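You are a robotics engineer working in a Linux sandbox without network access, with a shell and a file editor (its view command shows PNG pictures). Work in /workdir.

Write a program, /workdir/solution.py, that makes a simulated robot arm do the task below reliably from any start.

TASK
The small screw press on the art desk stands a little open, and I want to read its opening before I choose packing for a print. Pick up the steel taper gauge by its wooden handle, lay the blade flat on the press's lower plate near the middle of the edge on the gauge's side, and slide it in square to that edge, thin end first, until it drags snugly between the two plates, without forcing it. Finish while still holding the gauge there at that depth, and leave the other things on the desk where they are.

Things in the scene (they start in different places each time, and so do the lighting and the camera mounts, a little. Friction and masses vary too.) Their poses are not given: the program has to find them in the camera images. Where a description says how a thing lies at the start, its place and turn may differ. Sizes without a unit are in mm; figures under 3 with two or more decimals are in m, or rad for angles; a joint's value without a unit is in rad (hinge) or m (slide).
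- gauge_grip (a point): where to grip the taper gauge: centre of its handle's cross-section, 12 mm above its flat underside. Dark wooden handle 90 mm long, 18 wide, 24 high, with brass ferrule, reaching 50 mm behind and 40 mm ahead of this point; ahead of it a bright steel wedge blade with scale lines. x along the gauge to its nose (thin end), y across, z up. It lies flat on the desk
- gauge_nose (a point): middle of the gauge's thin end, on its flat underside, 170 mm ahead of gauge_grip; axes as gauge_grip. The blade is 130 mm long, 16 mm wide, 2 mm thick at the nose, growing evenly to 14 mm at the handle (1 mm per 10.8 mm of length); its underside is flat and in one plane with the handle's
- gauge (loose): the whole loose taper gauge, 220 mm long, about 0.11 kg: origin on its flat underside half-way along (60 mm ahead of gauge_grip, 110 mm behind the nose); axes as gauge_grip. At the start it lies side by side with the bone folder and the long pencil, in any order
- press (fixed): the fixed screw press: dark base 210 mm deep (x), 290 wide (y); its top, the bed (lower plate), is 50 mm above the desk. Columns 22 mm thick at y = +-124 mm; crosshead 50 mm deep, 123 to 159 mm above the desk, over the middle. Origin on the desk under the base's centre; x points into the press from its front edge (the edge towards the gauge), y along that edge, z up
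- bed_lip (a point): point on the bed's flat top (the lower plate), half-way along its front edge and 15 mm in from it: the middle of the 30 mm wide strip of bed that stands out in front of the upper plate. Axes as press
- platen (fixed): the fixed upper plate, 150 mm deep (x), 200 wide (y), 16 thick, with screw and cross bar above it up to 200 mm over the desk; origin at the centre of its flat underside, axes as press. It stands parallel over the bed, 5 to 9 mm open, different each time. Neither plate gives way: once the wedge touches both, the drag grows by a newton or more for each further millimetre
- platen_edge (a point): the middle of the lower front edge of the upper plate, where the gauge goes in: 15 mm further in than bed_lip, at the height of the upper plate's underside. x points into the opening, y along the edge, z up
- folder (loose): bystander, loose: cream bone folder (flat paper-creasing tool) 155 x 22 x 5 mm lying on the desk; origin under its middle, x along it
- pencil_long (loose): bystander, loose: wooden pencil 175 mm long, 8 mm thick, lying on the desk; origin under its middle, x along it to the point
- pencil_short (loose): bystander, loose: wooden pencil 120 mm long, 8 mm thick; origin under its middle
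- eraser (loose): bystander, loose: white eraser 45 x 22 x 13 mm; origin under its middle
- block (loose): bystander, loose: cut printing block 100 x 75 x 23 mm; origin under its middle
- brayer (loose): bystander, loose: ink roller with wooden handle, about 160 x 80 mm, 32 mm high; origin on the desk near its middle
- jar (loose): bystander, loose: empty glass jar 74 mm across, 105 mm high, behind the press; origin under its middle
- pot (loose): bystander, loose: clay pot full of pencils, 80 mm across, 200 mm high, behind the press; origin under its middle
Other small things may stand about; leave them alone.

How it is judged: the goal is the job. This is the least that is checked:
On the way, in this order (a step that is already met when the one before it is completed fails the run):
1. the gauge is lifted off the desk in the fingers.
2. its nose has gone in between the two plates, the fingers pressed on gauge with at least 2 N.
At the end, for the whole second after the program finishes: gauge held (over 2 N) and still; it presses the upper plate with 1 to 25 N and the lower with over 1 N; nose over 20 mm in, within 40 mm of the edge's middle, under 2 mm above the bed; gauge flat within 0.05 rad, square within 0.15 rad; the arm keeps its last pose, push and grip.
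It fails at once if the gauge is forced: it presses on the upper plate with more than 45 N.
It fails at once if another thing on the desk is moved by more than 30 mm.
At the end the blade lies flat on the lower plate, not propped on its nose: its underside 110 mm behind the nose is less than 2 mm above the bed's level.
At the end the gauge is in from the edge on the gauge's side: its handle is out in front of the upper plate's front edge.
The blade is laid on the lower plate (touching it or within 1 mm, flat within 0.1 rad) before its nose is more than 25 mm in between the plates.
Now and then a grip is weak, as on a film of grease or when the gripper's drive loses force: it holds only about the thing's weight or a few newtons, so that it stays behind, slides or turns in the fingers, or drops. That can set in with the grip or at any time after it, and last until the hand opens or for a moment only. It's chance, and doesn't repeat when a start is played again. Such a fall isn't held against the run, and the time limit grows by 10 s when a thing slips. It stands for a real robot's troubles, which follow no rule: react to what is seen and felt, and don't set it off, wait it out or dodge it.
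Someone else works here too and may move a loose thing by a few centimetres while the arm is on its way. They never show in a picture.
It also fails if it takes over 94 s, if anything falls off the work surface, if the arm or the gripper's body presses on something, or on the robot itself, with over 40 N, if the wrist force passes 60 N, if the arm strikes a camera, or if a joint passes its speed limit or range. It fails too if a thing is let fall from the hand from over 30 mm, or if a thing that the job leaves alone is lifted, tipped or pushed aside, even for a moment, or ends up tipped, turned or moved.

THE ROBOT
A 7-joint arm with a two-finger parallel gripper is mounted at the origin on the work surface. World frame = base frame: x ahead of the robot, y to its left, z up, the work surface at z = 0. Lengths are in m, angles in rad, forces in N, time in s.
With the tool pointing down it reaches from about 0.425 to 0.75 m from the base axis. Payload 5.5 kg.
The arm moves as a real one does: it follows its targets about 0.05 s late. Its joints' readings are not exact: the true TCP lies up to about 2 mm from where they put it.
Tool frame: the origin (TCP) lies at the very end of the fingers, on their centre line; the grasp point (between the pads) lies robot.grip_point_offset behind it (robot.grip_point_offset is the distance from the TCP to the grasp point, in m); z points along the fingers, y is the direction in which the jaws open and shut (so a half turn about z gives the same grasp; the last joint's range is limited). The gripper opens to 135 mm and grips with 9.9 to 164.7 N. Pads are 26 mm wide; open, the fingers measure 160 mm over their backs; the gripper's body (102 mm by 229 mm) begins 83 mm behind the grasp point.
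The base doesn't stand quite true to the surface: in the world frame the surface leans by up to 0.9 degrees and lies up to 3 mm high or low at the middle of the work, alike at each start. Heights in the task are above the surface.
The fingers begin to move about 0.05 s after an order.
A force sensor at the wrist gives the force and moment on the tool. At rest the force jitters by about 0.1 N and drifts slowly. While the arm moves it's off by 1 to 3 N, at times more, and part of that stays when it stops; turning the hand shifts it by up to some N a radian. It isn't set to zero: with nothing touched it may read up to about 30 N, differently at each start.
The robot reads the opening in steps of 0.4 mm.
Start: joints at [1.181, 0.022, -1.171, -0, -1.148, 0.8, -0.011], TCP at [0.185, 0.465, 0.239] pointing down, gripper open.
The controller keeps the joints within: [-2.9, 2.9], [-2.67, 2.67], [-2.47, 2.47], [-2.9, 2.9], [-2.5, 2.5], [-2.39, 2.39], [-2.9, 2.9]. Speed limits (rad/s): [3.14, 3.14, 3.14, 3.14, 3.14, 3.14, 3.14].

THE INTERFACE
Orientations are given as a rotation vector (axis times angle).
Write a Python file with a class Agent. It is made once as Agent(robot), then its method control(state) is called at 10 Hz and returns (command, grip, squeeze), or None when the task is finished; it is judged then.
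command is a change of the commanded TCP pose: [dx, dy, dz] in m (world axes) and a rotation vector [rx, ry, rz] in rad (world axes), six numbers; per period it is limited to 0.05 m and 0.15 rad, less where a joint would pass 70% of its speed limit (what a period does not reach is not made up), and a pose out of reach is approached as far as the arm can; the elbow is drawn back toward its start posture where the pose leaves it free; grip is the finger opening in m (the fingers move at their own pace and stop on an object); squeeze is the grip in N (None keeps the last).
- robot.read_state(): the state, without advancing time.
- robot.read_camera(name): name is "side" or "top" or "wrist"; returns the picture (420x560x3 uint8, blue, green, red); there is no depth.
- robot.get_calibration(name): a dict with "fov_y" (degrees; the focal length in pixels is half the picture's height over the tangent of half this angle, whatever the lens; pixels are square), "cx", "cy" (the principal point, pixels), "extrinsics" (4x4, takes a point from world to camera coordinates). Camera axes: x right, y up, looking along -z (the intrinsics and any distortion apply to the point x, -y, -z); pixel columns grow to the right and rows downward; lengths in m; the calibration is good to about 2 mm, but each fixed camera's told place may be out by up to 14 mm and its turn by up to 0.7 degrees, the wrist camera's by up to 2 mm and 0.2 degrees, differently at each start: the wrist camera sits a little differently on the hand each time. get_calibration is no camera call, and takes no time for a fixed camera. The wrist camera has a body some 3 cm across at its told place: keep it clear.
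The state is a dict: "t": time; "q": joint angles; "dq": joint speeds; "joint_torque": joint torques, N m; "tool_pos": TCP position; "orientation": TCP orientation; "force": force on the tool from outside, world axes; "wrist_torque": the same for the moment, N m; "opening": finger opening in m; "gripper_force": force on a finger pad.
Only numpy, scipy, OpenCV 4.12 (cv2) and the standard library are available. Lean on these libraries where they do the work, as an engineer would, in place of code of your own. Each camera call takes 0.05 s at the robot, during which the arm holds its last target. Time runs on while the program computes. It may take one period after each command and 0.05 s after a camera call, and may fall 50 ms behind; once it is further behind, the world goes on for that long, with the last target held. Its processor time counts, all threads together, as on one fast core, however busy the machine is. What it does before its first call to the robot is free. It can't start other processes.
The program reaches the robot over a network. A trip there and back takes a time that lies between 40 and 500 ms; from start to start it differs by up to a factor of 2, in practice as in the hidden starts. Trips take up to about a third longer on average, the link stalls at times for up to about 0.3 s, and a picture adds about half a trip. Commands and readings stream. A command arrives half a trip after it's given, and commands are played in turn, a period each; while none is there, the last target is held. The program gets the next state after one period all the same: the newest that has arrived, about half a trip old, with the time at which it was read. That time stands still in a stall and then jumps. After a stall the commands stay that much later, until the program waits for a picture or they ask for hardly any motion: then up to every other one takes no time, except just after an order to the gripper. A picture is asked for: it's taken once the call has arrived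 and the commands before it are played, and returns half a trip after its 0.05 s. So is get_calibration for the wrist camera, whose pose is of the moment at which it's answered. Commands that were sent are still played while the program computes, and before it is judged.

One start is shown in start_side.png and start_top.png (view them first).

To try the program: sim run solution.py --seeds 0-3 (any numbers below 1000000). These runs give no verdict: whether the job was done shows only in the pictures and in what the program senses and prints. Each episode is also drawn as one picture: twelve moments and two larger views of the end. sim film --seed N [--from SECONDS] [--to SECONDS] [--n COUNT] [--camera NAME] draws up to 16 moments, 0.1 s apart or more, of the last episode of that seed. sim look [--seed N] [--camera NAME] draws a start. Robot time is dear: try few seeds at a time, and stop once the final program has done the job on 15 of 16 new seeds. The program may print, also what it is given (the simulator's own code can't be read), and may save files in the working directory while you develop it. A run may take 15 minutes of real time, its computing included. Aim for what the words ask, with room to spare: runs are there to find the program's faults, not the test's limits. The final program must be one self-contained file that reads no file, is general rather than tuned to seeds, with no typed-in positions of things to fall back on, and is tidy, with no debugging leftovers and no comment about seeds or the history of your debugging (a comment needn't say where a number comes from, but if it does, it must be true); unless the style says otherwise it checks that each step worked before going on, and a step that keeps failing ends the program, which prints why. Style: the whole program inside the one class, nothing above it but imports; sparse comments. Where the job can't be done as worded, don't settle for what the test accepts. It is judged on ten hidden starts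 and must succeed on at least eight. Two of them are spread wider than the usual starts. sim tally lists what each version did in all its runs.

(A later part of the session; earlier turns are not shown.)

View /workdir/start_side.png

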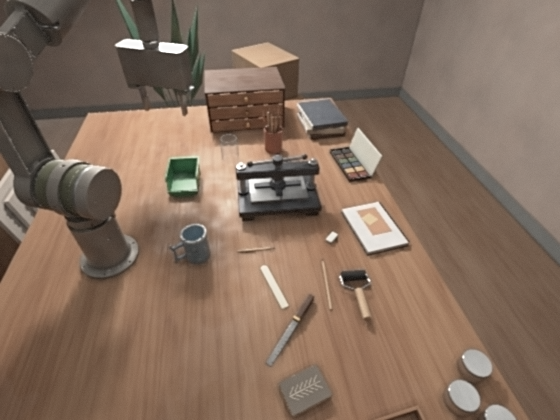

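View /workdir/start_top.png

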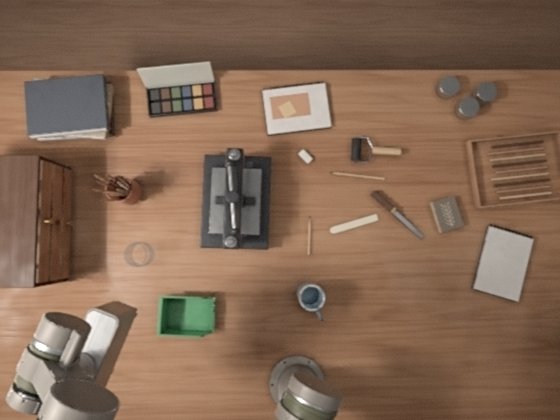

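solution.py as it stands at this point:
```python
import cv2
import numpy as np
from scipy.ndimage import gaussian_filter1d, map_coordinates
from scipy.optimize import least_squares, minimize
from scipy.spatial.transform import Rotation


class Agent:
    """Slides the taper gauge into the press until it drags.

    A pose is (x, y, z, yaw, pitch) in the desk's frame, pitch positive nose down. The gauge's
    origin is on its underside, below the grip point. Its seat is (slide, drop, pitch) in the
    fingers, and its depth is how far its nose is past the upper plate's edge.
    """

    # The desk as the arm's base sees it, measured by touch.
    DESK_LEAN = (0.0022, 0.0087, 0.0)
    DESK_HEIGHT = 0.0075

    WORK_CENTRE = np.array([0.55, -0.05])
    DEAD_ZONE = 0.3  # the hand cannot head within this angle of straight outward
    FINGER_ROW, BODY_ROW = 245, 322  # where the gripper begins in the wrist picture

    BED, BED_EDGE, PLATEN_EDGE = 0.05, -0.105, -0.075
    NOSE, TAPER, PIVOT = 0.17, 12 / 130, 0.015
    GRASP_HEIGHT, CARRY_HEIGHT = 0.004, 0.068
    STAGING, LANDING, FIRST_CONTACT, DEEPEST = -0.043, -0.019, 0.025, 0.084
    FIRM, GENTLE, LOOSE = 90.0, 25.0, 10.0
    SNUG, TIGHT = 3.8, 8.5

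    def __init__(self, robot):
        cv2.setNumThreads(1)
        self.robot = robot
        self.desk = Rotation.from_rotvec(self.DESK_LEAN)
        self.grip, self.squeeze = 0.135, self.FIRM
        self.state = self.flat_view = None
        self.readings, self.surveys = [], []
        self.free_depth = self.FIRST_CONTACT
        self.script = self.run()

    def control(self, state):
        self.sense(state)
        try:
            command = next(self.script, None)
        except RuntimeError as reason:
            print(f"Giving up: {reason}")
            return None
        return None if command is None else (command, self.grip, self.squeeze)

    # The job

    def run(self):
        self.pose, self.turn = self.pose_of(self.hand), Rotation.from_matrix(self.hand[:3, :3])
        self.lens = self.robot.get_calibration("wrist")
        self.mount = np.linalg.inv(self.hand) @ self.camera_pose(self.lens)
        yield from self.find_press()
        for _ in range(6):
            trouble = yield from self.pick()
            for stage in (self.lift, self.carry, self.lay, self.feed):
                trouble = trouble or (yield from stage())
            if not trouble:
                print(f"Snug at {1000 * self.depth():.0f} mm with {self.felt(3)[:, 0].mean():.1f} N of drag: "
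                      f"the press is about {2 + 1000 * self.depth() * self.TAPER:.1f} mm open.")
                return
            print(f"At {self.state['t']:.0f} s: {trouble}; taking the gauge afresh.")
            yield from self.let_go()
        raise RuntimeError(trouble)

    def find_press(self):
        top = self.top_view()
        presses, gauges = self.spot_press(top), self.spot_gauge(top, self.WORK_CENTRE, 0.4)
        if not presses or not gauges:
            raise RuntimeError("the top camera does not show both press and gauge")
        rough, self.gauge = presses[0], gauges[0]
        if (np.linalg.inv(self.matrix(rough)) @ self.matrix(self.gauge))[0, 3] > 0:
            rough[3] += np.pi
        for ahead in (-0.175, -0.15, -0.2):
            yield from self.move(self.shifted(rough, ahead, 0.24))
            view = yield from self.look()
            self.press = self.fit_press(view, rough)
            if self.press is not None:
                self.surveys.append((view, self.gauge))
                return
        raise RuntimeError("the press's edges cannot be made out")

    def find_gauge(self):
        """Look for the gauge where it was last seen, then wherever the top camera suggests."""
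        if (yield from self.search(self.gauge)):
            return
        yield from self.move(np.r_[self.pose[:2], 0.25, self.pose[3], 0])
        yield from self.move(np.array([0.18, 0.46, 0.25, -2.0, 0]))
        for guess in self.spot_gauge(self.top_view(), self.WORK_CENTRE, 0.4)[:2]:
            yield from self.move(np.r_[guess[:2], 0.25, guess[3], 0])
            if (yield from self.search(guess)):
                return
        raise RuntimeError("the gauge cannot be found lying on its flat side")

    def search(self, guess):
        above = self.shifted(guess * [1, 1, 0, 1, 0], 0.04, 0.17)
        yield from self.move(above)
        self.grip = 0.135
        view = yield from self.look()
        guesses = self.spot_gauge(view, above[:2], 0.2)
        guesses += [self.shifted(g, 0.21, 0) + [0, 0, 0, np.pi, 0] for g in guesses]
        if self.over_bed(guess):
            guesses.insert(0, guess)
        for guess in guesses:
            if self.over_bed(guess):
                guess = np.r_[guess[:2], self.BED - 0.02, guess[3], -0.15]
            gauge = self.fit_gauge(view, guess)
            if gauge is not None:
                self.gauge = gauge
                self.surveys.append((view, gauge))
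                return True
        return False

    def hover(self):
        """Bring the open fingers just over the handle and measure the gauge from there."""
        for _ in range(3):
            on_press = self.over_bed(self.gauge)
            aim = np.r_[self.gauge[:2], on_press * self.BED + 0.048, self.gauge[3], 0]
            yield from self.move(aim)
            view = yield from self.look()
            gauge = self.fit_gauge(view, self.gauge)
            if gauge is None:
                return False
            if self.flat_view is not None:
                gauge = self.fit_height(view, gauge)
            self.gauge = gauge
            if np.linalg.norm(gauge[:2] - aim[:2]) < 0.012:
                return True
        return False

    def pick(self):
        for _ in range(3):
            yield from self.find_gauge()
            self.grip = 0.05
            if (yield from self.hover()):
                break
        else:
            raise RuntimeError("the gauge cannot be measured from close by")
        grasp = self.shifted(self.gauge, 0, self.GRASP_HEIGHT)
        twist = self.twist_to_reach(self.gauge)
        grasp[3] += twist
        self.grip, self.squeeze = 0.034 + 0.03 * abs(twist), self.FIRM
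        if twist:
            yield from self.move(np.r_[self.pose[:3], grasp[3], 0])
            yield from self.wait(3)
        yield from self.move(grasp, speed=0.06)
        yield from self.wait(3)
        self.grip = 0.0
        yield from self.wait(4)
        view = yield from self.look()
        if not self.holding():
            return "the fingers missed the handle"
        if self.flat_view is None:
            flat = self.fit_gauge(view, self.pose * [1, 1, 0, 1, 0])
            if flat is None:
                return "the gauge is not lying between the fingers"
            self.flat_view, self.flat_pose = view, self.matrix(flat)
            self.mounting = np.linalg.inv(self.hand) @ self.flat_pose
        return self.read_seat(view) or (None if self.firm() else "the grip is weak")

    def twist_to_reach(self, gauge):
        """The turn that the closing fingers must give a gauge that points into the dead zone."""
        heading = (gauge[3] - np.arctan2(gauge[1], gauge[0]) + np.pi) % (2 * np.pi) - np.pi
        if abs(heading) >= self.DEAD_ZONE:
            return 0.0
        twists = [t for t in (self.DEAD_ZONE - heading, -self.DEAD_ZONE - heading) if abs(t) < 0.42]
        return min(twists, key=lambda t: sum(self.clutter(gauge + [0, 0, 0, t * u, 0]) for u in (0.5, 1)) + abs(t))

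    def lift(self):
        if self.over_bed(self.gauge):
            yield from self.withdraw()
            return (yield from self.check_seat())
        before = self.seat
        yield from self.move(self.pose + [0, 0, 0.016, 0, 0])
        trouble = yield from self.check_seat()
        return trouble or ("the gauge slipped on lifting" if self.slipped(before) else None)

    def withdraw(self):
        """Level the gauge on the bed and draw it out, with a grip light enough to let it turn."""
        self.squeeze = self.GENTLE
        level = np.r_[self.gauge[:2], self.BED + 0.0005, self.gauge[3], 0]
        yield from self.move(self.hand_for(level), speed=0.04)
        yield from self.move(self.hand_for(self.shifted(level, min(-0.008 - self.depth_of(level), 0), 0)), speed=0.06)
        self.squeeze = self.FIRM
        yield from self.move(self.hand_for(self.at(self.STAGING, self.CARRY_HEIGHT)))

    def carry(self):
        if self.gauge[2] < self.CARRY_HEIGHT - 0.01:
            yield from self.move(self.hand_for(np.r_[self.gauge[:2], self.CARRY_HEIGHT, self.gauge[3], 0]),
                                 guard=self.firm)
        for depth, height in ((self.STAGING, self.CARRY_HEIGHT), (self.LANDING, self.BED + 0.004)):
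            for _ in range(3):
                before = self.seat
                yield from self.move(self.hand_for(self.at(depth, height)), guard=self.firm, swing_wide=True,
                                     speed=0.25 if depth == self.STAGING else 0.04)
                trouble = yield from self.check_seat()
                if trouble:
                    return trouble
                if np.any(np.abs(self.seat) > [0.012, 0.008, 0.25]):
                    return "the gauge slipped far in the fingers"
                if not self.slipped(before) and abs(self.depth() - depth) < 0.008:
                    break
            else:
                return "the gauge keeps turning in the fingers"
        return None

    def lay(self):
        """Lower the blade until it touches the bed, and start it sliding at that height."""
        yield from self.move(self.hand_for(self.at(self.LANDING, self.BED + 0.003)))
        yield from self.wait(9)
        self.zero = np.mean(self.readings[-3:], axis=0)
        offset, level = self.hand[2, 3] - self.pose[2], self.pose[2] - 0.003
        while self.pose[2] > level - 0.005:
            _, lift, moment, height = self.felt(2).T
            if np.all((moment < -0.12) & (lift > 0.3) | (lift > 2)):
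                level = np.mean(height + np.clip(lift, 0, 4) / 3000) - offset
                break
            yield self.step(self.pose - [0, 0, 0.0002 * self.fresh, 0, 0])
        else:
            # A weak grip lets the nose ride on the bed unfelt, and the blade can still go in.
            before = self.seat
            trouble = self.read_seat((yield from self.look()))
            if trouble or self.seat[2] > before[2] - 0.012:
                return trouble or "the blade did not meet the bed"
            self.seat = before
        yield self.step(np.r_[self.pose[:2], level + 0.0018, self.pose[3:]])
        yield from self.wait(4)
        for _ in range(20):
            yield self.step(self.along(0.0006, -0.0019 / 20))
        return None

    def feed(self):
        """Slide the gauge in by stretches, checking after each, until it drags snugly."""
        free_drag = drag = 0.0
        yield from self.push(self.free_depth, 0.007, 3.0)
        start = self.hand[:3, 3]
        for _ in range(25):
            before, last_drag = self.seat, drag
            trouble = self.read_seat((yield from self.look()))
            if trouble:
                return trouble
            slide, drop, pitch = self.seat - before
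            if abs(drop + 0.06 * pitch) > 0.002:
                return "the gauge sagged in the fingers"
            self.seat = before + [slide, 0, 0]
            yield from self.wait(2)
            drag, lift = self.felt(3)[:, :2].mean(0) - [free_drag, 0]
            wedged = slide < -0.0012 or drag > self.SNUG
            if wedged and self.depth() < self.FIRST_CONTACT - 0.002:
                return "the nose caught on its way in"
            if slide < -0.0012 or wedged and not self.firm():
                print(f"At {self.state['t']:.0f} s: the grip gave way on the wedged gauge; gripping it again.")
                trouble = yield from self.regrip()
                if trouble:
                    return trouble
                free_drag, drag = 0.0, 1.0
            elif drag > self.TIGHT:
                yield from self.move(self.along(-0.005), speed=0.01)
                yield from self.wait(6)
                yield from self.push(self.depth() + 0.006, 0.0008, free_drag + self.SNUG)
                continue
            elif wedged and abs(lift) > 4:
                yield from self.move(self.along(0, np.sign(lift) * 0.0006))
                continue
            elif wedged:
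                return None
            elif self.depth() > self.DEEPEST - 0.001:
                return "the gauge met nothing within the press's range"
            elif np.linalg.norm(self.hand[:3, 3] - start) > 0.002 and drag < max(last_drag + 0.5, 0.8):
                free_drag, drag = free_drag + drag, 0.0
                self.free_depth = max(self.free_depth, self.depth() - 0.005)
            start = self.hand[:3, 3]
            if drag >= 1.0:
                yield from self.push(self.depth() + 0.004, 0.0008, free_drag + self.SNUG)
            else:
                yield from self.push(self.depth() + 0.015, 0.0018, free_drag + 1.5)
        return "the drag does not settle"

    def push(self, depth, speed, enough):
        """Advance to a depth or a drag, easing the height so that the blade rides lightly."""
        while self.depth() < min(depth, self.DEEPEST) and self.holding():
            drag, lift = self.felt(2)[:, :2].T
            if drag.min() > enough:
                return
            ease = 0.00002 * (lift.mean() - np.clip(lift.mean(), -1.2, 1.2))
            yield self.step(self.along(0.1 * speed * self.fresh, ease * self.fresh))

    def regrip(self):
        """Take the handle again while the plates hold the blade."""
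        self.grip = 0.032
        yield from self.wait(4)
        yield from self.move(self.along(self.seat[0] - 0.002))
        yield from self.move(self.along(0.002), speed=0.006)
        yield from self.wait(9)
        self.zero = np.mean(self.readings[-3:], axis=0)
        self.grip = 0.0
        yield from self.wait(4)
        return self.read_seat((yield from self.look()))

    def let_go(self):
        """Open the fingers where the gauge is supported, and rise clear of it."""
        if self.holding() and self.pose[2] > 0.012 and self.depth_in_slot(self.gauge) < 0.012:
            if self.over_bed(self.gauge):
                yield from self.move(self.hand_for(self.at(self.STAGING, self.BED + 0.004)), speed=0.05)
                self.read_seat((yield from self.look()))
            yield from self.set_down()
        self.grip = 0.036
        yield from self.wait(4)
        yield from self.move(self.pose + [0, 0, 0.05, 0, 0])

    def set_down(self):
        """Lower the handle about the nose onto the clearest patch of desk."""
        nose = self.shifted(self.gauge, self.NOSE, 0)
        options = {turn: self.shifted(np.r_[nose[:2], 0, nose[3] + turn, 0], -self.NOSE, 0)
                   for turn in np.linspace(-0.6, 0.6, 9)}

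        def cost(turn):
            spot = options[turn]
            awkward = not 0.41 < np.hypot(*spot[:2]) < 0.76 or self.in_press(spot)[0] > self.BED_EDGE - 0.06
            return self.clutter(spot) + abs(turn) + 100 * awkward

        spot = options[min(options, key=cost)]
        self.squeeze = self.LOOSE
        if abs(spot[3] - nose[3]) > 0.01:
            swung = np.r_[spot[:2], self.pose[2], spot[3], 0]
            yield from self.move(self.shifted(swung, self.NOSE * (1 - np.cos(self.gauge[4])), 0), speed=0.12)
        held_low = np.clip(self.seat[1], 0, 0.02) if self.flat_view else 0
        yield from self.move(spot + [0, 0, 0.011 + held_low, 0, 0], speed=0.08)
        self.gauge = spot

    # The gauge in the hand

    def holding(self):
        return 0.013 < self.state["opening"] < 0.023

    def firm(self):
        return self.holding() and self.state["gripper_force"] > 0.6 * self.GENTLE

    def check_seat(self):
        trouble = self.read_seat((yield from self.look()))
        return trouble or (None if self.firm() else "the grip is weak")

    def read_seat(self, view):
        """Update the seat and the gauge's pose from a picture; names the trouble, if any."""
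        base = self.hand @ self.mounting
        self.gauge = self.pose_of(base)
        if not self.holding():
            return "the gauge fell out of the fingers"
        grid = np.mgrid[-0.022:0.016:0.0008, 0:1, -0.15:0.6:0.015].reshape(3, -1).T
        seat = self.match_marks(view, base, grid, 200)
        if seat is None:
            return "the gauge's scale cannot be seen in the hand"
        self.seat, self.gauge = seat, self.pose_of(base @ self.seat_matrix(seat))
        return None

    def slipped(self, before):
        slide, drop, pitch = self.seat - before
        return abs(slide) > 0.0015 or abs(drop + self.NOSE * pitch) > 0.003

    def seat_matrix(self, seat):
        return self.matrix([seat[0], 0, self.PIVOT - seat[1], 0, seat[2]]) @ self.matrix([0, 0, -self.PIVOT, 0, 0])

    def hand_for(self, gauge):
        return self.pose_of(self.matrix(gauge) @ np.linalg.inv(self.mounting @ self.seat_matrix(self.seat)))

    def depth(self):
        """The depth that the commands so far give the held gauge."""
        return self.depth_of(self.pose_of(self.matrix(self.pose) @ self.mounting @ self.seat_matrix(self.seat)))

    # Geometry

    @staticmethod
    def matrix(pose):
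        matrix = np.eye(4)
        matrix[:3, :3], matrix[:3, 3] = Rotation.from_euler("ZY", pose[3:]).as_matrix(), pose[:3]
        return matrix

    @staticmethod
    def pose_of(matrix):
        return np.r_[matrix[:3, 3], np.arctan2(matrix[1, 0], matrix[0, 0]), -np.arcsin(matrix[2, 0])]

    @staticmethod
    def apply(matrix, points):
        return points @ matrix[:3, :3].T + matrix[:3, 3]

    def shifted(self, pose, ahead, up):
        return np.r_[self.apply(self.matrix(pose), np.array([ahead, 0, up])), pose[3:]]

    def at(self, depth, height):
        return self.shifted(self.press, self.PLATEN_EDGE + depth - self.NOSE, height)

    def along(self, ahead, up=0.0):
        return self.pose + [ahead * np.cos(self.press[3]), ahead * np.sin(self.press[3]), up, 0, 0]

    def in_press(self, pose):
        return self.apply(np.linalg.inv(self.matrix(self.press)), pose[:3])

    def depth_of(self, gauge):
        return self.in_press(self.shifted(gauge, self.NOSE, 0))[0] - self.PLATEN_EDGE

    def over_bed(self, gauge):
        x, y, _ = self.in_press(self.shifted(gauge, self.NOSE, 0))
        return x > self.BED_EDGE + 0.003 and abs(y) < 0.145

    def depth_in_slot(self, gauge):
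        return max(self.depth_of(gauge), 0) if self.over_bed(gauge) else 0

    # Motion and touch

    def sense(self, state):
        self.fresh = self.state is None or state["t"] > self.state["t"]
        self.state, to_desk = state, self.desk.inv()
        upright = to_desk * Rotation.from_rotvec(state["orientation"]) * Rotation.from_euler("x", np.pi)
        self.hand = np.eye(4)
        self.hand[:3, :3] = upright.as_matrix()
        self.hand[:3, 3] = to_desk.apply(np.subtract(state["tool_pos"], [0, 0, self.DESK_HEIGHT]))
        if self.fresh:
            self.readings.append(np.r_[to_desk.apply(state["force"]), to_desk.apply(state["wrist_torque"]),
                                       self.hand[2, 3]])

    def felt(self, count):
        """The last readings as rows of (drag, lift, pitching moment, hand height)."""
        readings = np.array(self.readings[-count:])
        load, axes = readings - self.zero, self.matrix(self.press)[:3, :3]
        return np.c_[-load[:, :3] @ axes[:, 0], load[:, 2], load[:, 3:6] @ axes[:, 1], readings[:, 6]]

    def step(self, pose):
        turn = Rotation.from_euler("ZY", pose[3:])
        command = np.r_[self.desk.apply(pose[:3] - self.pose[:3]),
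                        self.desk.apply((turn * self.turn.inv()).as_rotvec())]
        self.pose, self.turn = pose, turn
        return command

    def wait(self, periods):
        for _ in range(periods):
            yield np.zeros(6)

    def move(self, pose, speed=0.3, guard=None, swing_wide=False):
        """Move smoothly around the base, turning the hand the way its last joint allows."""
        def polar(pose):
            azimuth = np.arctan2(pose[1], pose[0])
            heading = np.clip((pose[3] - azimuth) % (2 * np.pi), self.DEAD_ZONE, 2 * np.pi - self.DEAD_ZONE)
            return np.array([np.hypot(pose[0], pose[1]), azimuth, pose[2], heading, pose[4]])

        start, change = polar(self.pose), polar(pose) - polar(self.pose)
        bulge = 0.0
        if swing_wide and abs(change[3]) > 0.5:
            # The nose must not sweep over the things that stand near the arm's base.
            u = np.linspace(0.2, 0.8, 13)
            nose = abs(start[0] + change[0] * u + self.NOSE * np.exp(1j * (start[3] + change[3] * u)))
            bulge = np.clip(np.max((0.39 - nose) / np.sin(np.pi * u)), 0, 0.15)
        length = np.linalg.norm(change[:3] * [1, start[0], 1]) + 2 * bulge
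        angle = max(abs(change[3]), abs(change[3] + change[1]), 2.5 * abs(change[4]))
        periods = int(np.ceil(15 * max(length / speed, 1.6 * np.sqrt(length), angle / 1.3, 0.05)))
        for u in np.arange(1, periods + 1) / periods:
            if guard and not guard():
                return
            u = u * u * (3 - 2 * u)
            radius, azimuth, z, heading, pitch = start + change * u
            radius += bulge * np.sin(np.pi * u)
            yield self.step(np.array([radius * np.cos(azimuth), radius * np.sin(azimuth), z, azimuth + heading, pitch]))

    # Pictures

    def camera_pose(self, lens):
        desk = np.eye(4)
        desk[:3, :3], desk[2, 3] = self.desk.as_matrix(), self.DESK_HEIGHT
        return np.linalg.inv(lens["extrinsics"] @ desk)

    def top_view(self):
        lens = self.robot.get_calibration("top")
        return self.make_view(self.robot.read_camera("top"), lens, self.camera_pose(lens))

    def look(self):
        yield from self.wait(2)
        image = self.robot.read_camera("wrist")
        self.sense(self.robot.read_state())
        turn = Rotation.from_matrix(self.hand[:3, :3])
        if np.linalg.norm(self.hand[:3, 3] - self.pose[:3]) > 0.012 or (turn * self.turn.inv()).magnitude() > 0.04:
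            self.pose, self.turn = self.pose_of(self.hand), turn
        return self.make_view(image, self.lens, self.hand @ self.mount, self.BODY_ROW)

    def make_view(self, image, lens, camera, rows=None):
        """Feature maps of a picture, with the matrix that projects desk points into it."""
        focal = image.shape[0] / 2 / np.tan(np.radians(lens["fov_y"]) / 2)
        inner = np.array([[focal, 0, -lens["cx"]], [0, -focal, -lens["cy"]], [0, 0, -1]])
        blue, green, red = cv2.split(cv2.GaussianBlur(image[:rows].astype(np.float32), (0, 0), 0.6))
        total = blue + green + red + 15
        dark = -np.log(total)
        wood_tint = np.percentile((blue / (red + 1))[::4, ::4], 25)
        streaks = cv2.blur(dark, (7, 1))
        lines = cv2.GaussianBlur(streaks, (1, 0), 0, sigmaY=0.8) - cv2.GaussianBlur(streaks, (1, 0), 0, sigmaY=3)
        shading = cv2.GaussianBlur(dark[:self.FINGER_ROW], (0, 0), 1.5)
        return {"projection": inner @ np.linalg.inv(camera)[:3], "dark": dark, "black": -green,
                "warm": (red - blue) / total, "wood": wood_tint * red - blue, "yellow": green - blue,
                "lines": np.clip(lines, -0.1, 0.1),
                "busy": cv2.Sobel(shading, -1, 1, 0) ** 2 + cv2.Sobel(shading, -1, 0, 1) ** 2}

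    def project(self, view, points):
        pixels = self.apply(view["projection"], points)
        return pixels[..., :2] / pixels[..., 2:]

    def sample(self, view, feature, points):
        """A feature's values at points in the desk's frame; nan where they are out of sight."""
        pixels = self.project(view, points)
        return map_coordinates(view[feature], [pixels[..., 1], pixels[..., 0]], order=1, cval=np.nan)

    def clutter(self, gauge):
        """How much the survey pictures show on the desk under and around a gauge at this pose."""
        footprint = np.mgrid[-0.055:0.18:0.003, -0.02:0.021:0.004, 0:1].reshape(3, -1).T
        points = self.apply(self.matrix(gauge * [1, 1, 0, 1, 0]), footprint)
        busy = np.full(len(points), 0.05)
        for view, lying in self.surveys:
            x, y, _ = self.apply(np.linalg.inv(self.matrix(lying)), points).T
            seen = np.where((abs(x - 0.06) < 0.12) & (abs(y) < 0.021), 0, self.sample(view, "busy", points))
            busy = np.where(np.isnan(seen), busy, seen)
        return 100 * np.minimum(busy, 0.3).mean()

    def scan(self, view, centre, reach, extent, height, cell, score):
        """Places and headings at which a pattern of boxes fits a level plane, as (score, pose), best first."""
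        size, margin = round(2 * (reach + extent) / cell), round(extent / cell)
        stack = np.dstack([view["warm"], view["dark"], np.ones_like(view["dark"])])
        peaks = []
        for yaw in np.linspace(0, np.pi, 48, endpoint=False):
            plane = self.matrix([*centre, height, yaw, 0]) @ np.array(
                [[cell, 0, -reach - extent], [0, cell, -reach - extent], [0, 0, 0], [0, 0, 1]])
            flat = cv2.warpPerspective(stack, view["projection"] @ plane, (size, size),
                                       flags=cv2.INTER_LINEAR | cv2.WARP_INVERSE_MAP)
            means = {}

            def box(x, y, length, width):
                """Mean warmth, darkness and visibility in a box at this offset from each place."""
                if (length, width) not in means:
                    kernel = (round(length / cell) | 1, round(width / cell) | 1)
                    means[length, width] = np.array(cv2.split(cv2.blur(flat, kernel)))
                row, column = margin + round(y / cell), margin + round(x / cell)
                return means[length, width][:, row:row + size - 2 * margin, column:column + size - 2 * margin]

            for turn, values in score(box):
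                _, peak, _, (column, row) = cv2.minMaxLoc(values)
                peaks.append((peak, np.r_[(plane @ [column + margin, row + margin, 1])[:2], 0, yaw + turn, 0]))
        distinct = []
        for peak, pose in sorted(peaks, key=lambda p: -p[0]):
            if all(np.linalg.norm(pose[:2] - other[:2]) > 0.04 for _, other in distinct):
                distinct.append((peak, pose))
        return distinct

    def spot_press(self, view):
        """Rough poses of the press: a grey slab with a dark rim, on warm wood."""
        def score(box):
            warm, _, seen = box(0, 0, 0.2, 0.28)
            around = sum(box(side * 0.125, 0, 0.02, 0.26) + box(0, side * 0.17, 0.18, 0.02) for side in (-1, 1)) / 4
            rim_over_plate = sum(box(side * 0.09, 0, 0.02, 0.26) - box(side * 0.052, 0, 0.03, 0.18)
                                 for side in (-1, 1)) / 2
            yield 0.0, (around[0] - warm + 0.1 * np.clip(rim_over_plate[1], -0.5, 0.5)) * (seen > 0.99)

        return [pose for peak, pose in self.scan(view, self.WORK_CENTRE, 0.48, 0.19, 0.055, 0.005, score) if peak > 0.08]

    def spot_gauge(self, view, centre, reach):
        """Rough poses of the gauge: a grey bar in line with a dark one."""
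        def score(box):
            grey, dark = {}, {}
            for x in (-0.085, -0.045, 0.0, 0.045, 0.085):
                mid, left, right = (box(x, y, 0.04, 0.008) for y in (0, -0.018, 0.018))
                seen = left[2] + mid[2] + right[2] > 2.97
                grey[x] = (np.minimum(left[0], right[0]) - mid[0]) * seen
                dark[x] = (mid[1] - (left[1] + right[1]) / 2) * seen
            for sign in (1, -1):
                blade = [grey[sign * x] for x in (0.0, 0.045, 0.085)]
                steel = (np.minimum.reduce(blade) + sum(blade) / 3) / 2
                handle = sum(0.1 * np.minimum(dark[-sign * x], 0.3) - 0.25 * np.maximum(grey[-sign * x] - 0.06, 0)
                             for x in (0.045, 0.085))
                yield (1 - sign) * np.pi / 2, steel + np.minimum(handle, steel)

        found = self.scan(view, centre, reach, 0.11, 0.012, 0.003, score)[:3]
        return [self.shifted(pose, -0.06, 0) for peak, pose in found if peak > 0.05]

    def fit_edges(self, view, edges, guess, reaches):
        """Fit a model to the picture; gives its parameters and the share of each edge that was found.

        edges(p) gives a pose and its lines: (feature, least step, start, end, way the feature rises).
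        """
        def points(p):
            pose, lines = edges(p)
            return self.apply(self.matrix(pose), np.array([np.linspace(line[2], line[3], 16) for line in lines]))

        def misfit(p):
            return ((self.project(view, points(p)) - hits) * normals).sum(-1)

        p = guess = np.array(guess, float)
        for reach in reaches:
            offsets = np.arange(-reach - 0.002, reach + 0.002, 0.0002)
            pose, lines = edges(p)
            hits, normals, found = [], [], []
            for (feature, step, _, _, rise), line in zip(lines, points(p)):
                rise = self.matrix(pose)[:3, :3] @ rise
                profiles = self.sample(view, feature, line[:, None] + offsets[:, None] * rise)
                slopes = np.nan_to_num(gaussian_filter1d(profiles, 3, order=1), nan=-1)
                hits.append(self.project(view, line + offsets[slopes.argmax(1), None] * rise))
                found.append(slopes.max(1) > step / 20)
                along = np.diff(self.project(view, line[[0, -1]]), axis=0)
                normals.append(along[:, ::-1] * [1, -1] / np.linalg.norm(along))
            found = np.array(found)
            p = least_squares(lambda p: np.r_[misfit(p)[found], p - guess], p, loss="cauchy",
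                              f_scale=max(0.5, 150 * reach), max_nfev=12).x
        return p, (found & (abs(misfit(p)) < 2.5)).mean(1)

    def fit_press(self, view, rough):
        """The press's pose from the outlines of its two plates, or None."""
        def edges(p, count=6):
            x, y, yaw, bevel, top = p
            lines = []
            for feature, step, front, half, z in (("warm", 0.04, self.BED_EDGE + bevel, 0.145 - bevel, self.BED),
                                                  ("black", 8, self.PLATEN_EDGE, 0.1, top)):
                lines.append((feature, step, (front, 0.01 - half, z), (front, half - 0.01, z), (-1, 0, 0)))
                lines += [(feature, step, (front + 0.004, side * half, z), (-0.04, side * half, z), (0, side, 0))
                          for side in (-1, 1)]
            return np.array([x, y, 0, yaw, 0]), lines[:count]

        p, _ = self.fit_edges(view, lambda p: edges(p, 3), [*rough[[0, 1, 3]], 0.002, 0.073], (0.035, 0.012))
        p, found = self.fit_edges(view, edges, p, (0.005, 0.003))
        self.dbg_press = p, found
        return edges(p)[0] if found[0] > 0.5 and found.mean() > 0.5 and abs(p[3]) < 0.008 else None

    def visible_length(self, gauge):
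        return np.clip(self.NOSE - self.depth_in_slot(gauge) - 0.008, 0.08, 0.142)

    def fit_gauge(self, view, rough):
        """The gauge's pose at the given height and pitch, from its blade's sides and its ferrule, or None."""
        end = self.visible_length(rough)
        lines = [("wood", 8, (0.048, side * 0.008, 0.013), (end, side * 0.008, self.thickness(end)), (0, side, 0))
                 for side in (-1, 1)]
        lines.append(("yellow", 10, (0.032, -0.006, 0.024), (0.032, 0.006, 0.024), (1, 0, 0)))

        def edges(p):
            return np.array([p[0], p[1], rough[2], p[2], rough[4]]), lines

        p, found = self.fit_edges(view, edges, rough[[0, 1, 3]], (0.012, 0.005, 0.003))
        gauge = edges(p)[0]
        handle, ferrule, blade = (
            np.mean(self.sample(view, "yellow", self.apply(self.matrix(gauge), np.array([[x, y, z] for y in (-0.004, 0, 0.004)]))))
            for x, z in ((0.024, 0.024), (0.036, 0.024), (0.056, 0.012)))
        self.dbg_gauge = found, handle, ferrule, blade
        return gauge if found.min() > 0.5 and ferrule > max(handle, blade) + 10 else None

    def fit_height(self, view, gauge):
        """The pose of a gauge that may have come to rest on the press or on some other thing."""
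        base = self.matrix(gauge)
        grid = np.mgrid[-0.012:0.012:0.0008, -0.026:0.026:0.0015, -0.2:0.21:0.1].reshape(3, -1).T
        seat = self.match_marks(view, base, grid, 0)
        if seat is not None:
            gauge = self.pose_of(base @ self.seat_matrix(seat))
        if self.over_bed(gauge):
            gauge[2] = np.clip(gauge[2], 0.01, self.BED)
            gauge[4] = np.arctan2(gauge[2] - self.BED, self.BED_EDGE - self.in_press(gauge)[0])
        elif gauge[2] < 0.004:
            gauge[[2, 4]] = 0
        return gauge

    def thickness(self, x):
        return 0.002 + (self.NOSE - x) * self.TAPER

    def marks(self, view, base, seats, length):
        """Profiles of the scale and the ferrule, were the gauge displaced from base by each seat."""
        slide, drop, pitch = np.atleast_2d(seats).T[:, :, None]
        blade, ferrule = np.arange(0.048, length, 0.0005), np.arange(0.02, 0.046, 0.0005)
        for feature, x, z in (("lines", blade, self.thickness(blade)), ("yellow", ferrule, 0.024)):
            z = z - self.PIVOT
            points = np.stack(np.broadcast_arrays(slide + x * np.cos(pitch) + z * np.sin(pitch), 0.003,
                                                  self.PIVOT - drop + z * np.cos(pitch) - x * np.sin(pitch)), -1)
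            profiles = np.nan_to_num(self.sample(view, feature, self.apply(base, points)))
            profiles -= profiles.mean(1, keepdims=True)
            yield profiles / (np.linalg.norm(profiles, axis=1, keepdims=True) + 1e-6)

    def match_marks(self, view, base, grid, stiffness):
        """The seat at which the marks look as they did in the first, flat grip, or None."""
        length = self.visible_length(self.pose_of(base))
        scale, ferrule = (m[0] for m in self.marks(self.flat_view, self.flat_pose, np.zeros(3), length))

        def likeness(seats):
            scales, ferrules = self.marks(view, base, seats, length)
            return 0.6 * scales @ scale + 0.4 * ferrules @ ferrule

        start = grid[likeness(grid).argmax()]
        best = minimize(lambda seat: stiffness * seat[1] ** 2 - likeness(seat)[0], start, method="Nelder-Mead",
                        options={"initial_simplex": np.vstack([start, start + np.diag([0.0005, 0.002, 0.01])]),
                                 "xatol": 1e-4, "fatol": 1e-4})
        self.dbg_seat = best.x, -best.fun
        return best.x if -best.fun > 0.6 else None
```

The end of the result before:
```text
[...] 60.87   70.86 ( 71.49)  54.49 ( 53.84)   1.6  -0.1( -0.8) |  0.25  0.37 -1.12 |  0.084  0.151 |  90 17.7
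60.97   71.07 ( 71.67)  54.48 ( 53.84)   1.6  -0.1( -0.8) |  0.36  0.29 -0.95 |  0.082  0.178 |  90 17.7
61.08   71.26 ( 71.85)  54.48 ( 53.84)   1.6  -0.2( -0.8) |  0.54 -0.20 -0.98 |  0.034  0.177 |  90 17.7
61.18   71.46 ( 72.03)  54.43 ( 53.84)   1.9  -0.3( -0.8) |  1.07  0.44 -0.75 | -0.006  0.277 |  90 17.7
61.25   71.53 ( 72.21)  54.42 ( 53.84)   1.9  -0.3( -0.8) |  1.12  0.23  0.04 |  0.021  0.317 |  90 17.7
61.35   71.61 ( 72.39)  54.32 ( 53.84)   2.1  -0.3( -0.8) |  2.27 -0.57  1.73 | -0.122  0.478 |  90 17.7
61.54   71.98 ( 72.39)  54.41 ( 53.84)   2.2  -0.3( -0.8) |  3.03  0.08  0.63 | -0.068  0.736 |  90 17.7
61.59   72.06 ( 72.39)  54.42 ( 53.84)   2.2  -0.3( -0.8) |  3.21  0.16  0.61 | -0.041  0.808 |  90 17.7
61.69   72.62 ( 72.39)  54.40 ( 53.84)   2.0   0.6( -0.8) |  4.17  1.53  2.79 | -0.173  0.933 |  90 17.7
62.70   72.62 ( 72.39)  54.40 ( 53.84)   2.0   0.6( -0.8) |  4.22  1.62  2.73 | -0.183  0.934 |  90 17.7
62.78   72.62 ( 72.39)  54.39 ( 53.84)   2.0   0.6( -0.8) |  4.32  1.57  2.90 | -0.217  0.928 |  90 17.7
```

```bash
cd /workdir; python3 - <<'E'
s=open('solution.py').read()
def rep(a,b):
    global s
    assert s.count(a)==1,a
    s=s.replace(a,b)
def between(a,b,new):
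    global s
    i=s.index(a);j=s.index(b,i);s=s[:i]+new+s[j:]
rep("self.readings, self.surveys = [], []","self.readings, self.surveys, self.height_errors = [], [], []")
rep('''            self.press = self.fit_press(view, rough)
            if self.press is not None:
''','''            self.press, gap = self.fit_press(view, rough)
            if self.press is not None:
                self.likely_depth = (gap - self.thickness(self.NOSE)) / self.TAPER
''')
rep('''"""The press's pose from the outlines of its two plates, or None."""''','''"""The press's pose and its rough opening from the outlines of its two plates, or None for both."""''')
rep('''        self.dbg_press = p, found
        return edges(p)[0] if found[0] > 0.5 and found.mean() > 0.5 and abs(p[3]) < 0.008 else None
''','''        if found[0] < 0.5 or found.mean() < 0.5 or abs(p[3]) > 0.008:
            return None, None
        return edges(p)[0], p[4] - 0.016 - self.BED
''')
rep("self.mounting = np.linalg.inv(self.hand) @ self.flat_pose","self.mounting = np.linalg.inv(self.hand) @ self.matrix(np.r_[flat[:3], self.pose_of(self.hand)[3], 0])")
between("    def carry(self):","    def regrip(self):",'''    def carry(self):
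        if self.gauge[2] < self.CARRY_HEIGHT - 0.01:
            raised = np.r_[self.gauge[:2], self.CARRY_HEIGHT, self.gauge[3], 0]
            yield from self.move(self.hand_for(raised), guard=self.firm)
        trouble = yield from self.present(self.STAGING, self.CARRY_HEIGHT, 0.25, self.firm)
        return trouble or (yield from self.present(self.LANDING, self.BED + 0.003, 0.04, self.holding))

    def present(self, depth, height, speed, guard):
        """Hold the gauge level and square before the opening, making up for any small slip."""
        for _ in range(3):
            before = self.seat
            yield from self.move(self.hand_for(self.at(depth, height)), speed, guard, swing_wide=True)
            trouble = yield from self.check_seat(guard)
            if trouble:
                return trouble
            if np.any(np.abs(self.seat) > [0.012, 0.008, 0.25]):
                return "the gauge slipped far in the fingers"
            if not self.slipped(before) and np.linalg.norm(self.gauge[:2] - self.at(depth, 0)[:2]) < 0.008:
                return None
        return "the gauge keeps turning in the fingers"

    def lay(self):
        """Lower the blade until it touches the bed, and start it sliding at that height."""
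        yield from self.wait(4)
        self.zero = np.mean(self.readings[-3:], axis=0)
        expected = self.hand_for(self.at(self.LANDING, self.BED))[2]
        while self.pose[2] > expected - 0.005:
            _, lift, moment, height = self.felt(2).T
            if np.all((moment < -0.1) & (lift > 0.2) | (lift > 2)):
                self.level = np.mean(height + np.clip(lift, 0, 4) / 3000)
                start = np.r_[self.pose[:2], self.level, self.pose[3:]]
                break
            yield self.step(self.pose - [0, 0, 0.00015 * self.fresh, 0, 0])
        else:
            # In a weak grip the bed tips the gauge up unfelt; the blade can still be slid in.
            before = self.seat
            trouble = yield from self.check_seat(self.holding)
            if trouble or self.seat[2] > before[2] - 0.008:
                return trouble or "the blade did not meet the bed"
            start = self.hand_for(self.at(self.LANDING, self.BED))
            self.level = start[2]
        # Easing off first frees the joints, which stick while the arm bears on something.
        yield from self.move(start + [0, 0, 0.0012 - np.median(self.height_errors), 0, 0])
        yield from self.wait(3)
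        for _ in range(20):
            yield self.step(self.along(0.0006, -0.0012 / 20))
        return None

    def feed(self):
        """Slide the gauge in by stretches, checking after each, until it drags snugly."""
        free_drag = drag = 0.0
        yield from self.push(self.free_depth, 0.008, 2.5)
        start = self.hand[:3, 3]
        for _ in range(25):
            before, last_drag = self.seat, drag
            trouble = yield from self.check_seat(self.holding)
            if trouble:
                return trouble
            slide, drop, pitch = self.seat - before
            if abs(drop + 0.06 * pitch) > 0.002:
                return "the gauge sagged in the fingers"
            self.seat = before + [slide, 0, 0]
            yield from self.wait(2)
            drag, lift = self.felt(3)[:, :2].mean(0) - [free_drag, 0]
            slid, snug = slide < -0.0008, drag > self.SNUG
            if (slid or snug) and self.depth() < self.FIRST_CONTACT - 0.002:
                return "the nose caught on its way in"
            if slid and not snug or snug and not self.firm():
                print(f"At {self.state['t']:.0f} s: the grip gave way on the wedged gauge; gripping it again.")
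                trouble = yield from self.regrip()
                if trouble:
                    return trouble
                free_drag, drag = 0.0, 1.0
            elif drag > self.TIGHT:
                yield from self.ease_back(free_drag)
                continue
            elif snug and abs(lift) > 4:
                yield from self.move(self.along(0, np.sign(lift) * 0.0007))
                continue
            elif snug:
                return None
            elif self.depth() > self.DEEPEST - 0.001:
                return "the gauge met nothing within the press's range"
            elif np.linalg.norm(self.hand[:3, 3] - start) > 0.002 and drag < max(last_drag + 0.5, 0.8):
                free_drag, drag = free_drag + drag, 0.0
                self.free_depth = max(self.free_depth, self.depth() - 0.006)
            start = self.hand[:3, 3]
            if drag >= 1.0:
                yield from self.push(self.depth() + 0.003, 0.0008, free_drag + self.SNUG)
            else:
                stretch = self.depth() + (0.03 if self.firm() else 0.015)
                yield from self.push(min(stretch, self.likely_depth - 0.004), 0.0035, free_drag + 1.5)
                yield from self.push(min(stretch, self.depth() + 0.016), 0.0017, free_drag + 1.5)
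        return "the drag does not settle"

    def push(self, depth, speed, enough):
        """Advance to a depth or a drag, trimming the height so that the blade rides lightly on the bed."""
        while self.depth() < min(depth, self.DEEPEST) and self.holding():
            drag, lift, _, height = self.felt(2).T
            if drag.min() > enough:
                return
            trim = 0.025 * (self.level - height.mean()) + 1e-5 * (lift.mean() - 0.4)
            yield self.step(self.along(0.1 * speed * self.fresh, trim * self.fresh))

    def ease_back(self, free_drag):
        """Draw an overtight gauge back a little and creep in again."""
        yield from self.move(self.along(-0.006), speed=0.01)
        yield from self.wait(8)
        yield from self.push(self.depth() + 0.007, 0.001, free_drag + self.SNUG - 1)

''')
rep('''        self.zero = np.mean(self.readings[-3:], axis=0)
        self.grip = 0.0
''','''        self.zero, self.level = np.mean(self.readings[-3:], axis=0), self.hand[2, 3]
        self.grip = 0.0
''')
rep("0.6 * self.GENTLE","0.75 * self.squeeze")
rep('''    def check_seat(self):
        trouble = self.read_seat((yield from self.look()))
        return trouble or (None if self.firm() else "the grip is weak")''','''    def check_seat(self, gripping):
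        trouble = self.read_seat((yield from self.look()))
        return trouble or (None if gripping() else "the grip is weak")''')
s=s.replace("self.check_seat()","self.check_seat(self.firm)")
rep("        return self.read_seat((yield from self.look()))\n\n    def let_go","        return (yield from self.check_seat(self.holding))\n\n    def let_go")
rep("                self.read_seat((yield from self.look()))\n            yield from self.set_down()","                yield from self.check_seat(self.holding)\n            yield from self.set_down()")
rep('''            self.pose, self.turn = self.pose_of(self.hand), turn
''','''            self.pose, self.turn = self.pose_of(self.hand), turn
        self.height_errors.append(self.hand[2, 3] - self.pose[2])
''')
rep("        self.dbg_gauge = found, handle, ferrule, blade\n","")
open('solution.py','w').write(s)
w=open('wrap.txt').read()
w=w.replace('round(1e3 * (self.pose[2] - self.hand_for(self.at(0, self.BED))[2]), 2))','round(1e3 * (self.level - self.hand_for(self.at(0, self.BED))[2]), 2), "offset %.2f likely %.1f" % (1e3*np.median(self.height_errors), 1e3*self.likely_depth)) if not r else 0')
open('wrap.txt','w').write(w)
E
cat solution.py wrap.txt > dev.py; sim run dev.py --seeds 10-13
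```

```text
seed 10: ran (69.49 s, 1.32 s of it while the program computed)
  peaks (forces smoothed over 0.04 s; joint_speed as a share of its limit): {'wrist_N': 38.74, 'joint_speed': 0.28}
  printed:
      5.4 fit [0.5747 0.1712 1.4039 0.004  0.0722] [1. 1. 1. 1. 1. 1.]
      7.3 fit [ 0.5195 -0.2618  1.5013] [1. 1. 1.]
      8.9 fit [ 0.5198 -0.2623  1.5063] [1. 1. 1.]
      11.8 fit [ 0.5207 -0.2622  1.5164] [1.  0.9 1. ]
      11.8 seat [-0.1  0.2 -1.5] 1.0 grip 90 
      12.9 seat [-0.1  0.3 -1.8] 1.0 grip 90 
      15.4 seat [-0.1  0.4 -2.8] 1.0 grip 90 
      17.3 seat [-0.2  0.8 79.6] 0.98 grip 90 
      18.4 seat [ -1.4   0.6 134.6] 0.97 grip 90 
      19.4 seat [ -2.4   0.9 148.1] 0.97 grip 90 
    At 19 s: the gauge keeps turning in the fingers; taking the gauge afresh.
      24.3 fit [ 0.6371 -0.0946  2.002 ] [1. 1. 1.]
      26.1 fit [ 0.6372 -0.0944  2.0025] [1. 1. 1.]
      26.1 seat [ 0.1 -0.6  1.8] 0.95 grip 0 
      28.9 seat [-0.5  0.4 -2.7] 0.99 grip 90 
      30.0 seat [-0.5  0.6 -3.5] 0.99 grip 90 
      32.3 seat [-0.5  0.4 -2.3] 0.99 grip 90 
      34.2 seat [-0.5  0.3 -1.3] 0.99 grip 90 
      40.4 laid at 0.43 offset 0.55 likely 45.9
      45.2 seat [-0.4 -0.2  3.8] 0.99 grip 90 felt [-0.3  -0.06 -0.02] depth 25.8
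      59.2 seat [-0.5  0.1 -0.7] 0.98 grip 90 felt [-0.12  0.86 -0.12] depth 55.9
      64.9 seat [-0.5 -0.1 -0.5] 0.98 grip 90 felt [ 2.04 -1.19  0.57] depth 64.0
      67.7 seat [-0.5 -0.3  0.1] 0.98 grip 90 felt [ 5.14 -2.9   1.26] depth 65.5
    Snug at 65 mm with 5.2 N of drag: the press is about 8.0 mm open.
    d/run_22544449.pkl
seed 11: ran (43.45 s, 0.81 s of it while the program computed)
  peaks (forces smoothed over 0.04 s; joint_speed as a share of its limit): {'wrist_N': 6.21, 'joint_speed': 0.43}
  printed:
      6.0 fit [0.5019 0.1779 1.3411 0.0044 0.0694] [1. 1. 1. 1. 1. 1.]
      8.3 fit [ 0.55   -0.1893  2.2078] [1. 1. 1.]
      10.2 fit [ 0.5481 -0.1882  2.2087] [1. 1. 1.]
      13.2 fit [ 0.5496 -0.1869  2.2135] [1. 1. 1.]
      13.2 seat [-0.  -0.   0.2] 1.0 grip 90 
      14.6 seat [-0.   0.1 -0.7] 1.0 grip 90 
      17.5 seat [-0.1  0.3 -0.1] 0.97 grip 90 
      19.8 seat [-0.  -0.2  2.7] 0.99 grip 90 
      26.0 laid at 0.16 offset 0.48 likely 14.8
      31.1 seat [-0.1  0.2 -2.2] 1.0 grip 90 felt [-0.12  0.39 -0.05] depth 25.8
      41.4 seat [-0.1 -0.1 -0.1] 1.0 grip 90 felt [ 4.7  -0.33  1.04] depth 40.9
    Snug at 41 mm with 4.7 N of drag: the press is about 5.8 mm open.
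    d/run_22542364.pkl
seed 12: ran (46.04 s, 0.82 s of it while the program computed)
  peaks (forces smoothed over 0.04 s; joint_speed as a share of its limit): {'wrist_N': 9.35, 'joint_speed': 0.38}
  printed:
      5.3 fit [0.5051 0.1701 1.4159 0.0028 0.0746] [0.9 1.  1.  1.  1.  1. ]
      7.7 fit [ 0.5063 -0.1573 -0.0707] [1. 1. 1.]
      9.4 fit [ 0.5071 -0.1575 -0.0696] [1. 1. 1.]
      12.5 fit [ 0.508  -0.1581 -0.0134] [1. 1. 1.]
      12.5 seat [ 0.  -0.   0.1] 1.0 grip 89 
      13.7 seat [ 0.  -0.   0.3] 1.0 grip 89 
      16.9 seat [ 0.1  0.2 -2. ] 1.0 grip 89 
      18.9 seat [ 0.1  0.2 -2.1] 1.0 grip 89 
      24.7 laid at 0.26 offset 0.62 likely 71.4
      29.5 seat [ 0.1  0.  -1.1] 1.0 grip 89 felt [-0.24  0.22 -0.08] depth 25.0
      39.3 seat [ 0.1 -0.4  5.6] 0.99 grip 89 felt [ 0.21  0.4  -0.05] depth 55.1
      43.1 seat [ 0.1 -0.7 11.9] 0.99 grip 89 felt [ 7.67 -4.09  1.72] depth 65.3
      44.2 seat [ 0.1 -0.8 13.3] 0.99 grip 89 felt [ 7.77 -3.99  1.73] depth 65.3
    Snug at 65 mm with 7.7 N of drag: the press is about 8.0 mm open.
    d/run_22542816.pkl
seed 13: ran (56.84 s, 0.86 s of it while the program computed)
  peaks (forces smoothed over 0.04 s; joint_speed as a share of its limit): {'wrist_N': 8.35, 'joint_speed': 0.42}; upsets: ['gauge was moved 32 mm at 8.8 s']
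  printed:
      5.9 fit [0.5735 0.2176 1.4569 0.0033 0.0738] [0.9 1.  1.  1.  1.  1. ]
      11.6 fit [ 0.4105 -0.2104  4.8749] [1.  1.  0.9]
      13.8 fit [ 0.4118 -0.2105  4.8725] [1. 1. 1.]
      16.7 fit [ 0.4098 -0.2108  4.8757] [1. 1. 1.]
      16.7 seat [-0.  -0.  -0.1] 1.0 grip 90 
      18.2 seat [-0.  -0.1 -0.1] 1.0 grip 90 
      24.4 seat [-0.   0.1 -1.5] 0.99 grip 90 
      26.7 seat [-0.   0.1 -1.8] 0.99 grip 90 
      32.8 laid at 0.01 offset 0.47 likely 62.6
      37.9 seat [ 0.  -0.1 -0.3] 0.99 grip 90 felt [ 0.17  0.13 -0.02] depth 25.0
      48.0 seat [ 0.1 -0.5  5.3] 0.99 grip 90 felt [ 0.62  0.3  -0.04] depth 55.1
      52.8 seat [-0.   0.2 -8.2] 0.99 grip 90 felt [4.26 0.23 0.85] depth 62.7
      54.9 seat [ -0.1   0.9 -17.5] 0.99 grip 90 felt [ 8.33 -0.3   1.85] depth 63.3
    Snug at 63 mm with 8.3 N of drag: the press is about 7.8 mm open.
    d/run_22543021.pkl
seed 10 drawn, picture: /workdir/pics/film_14_10.png
seed 11 drawn, picture: /workdir/pics/film_14_11.png
seed 12 drawn, picture: /workdir/pics/film_14_12.png
seed 13 drawn, picture: /workdir/pics/film_14_13.png
4 run
```

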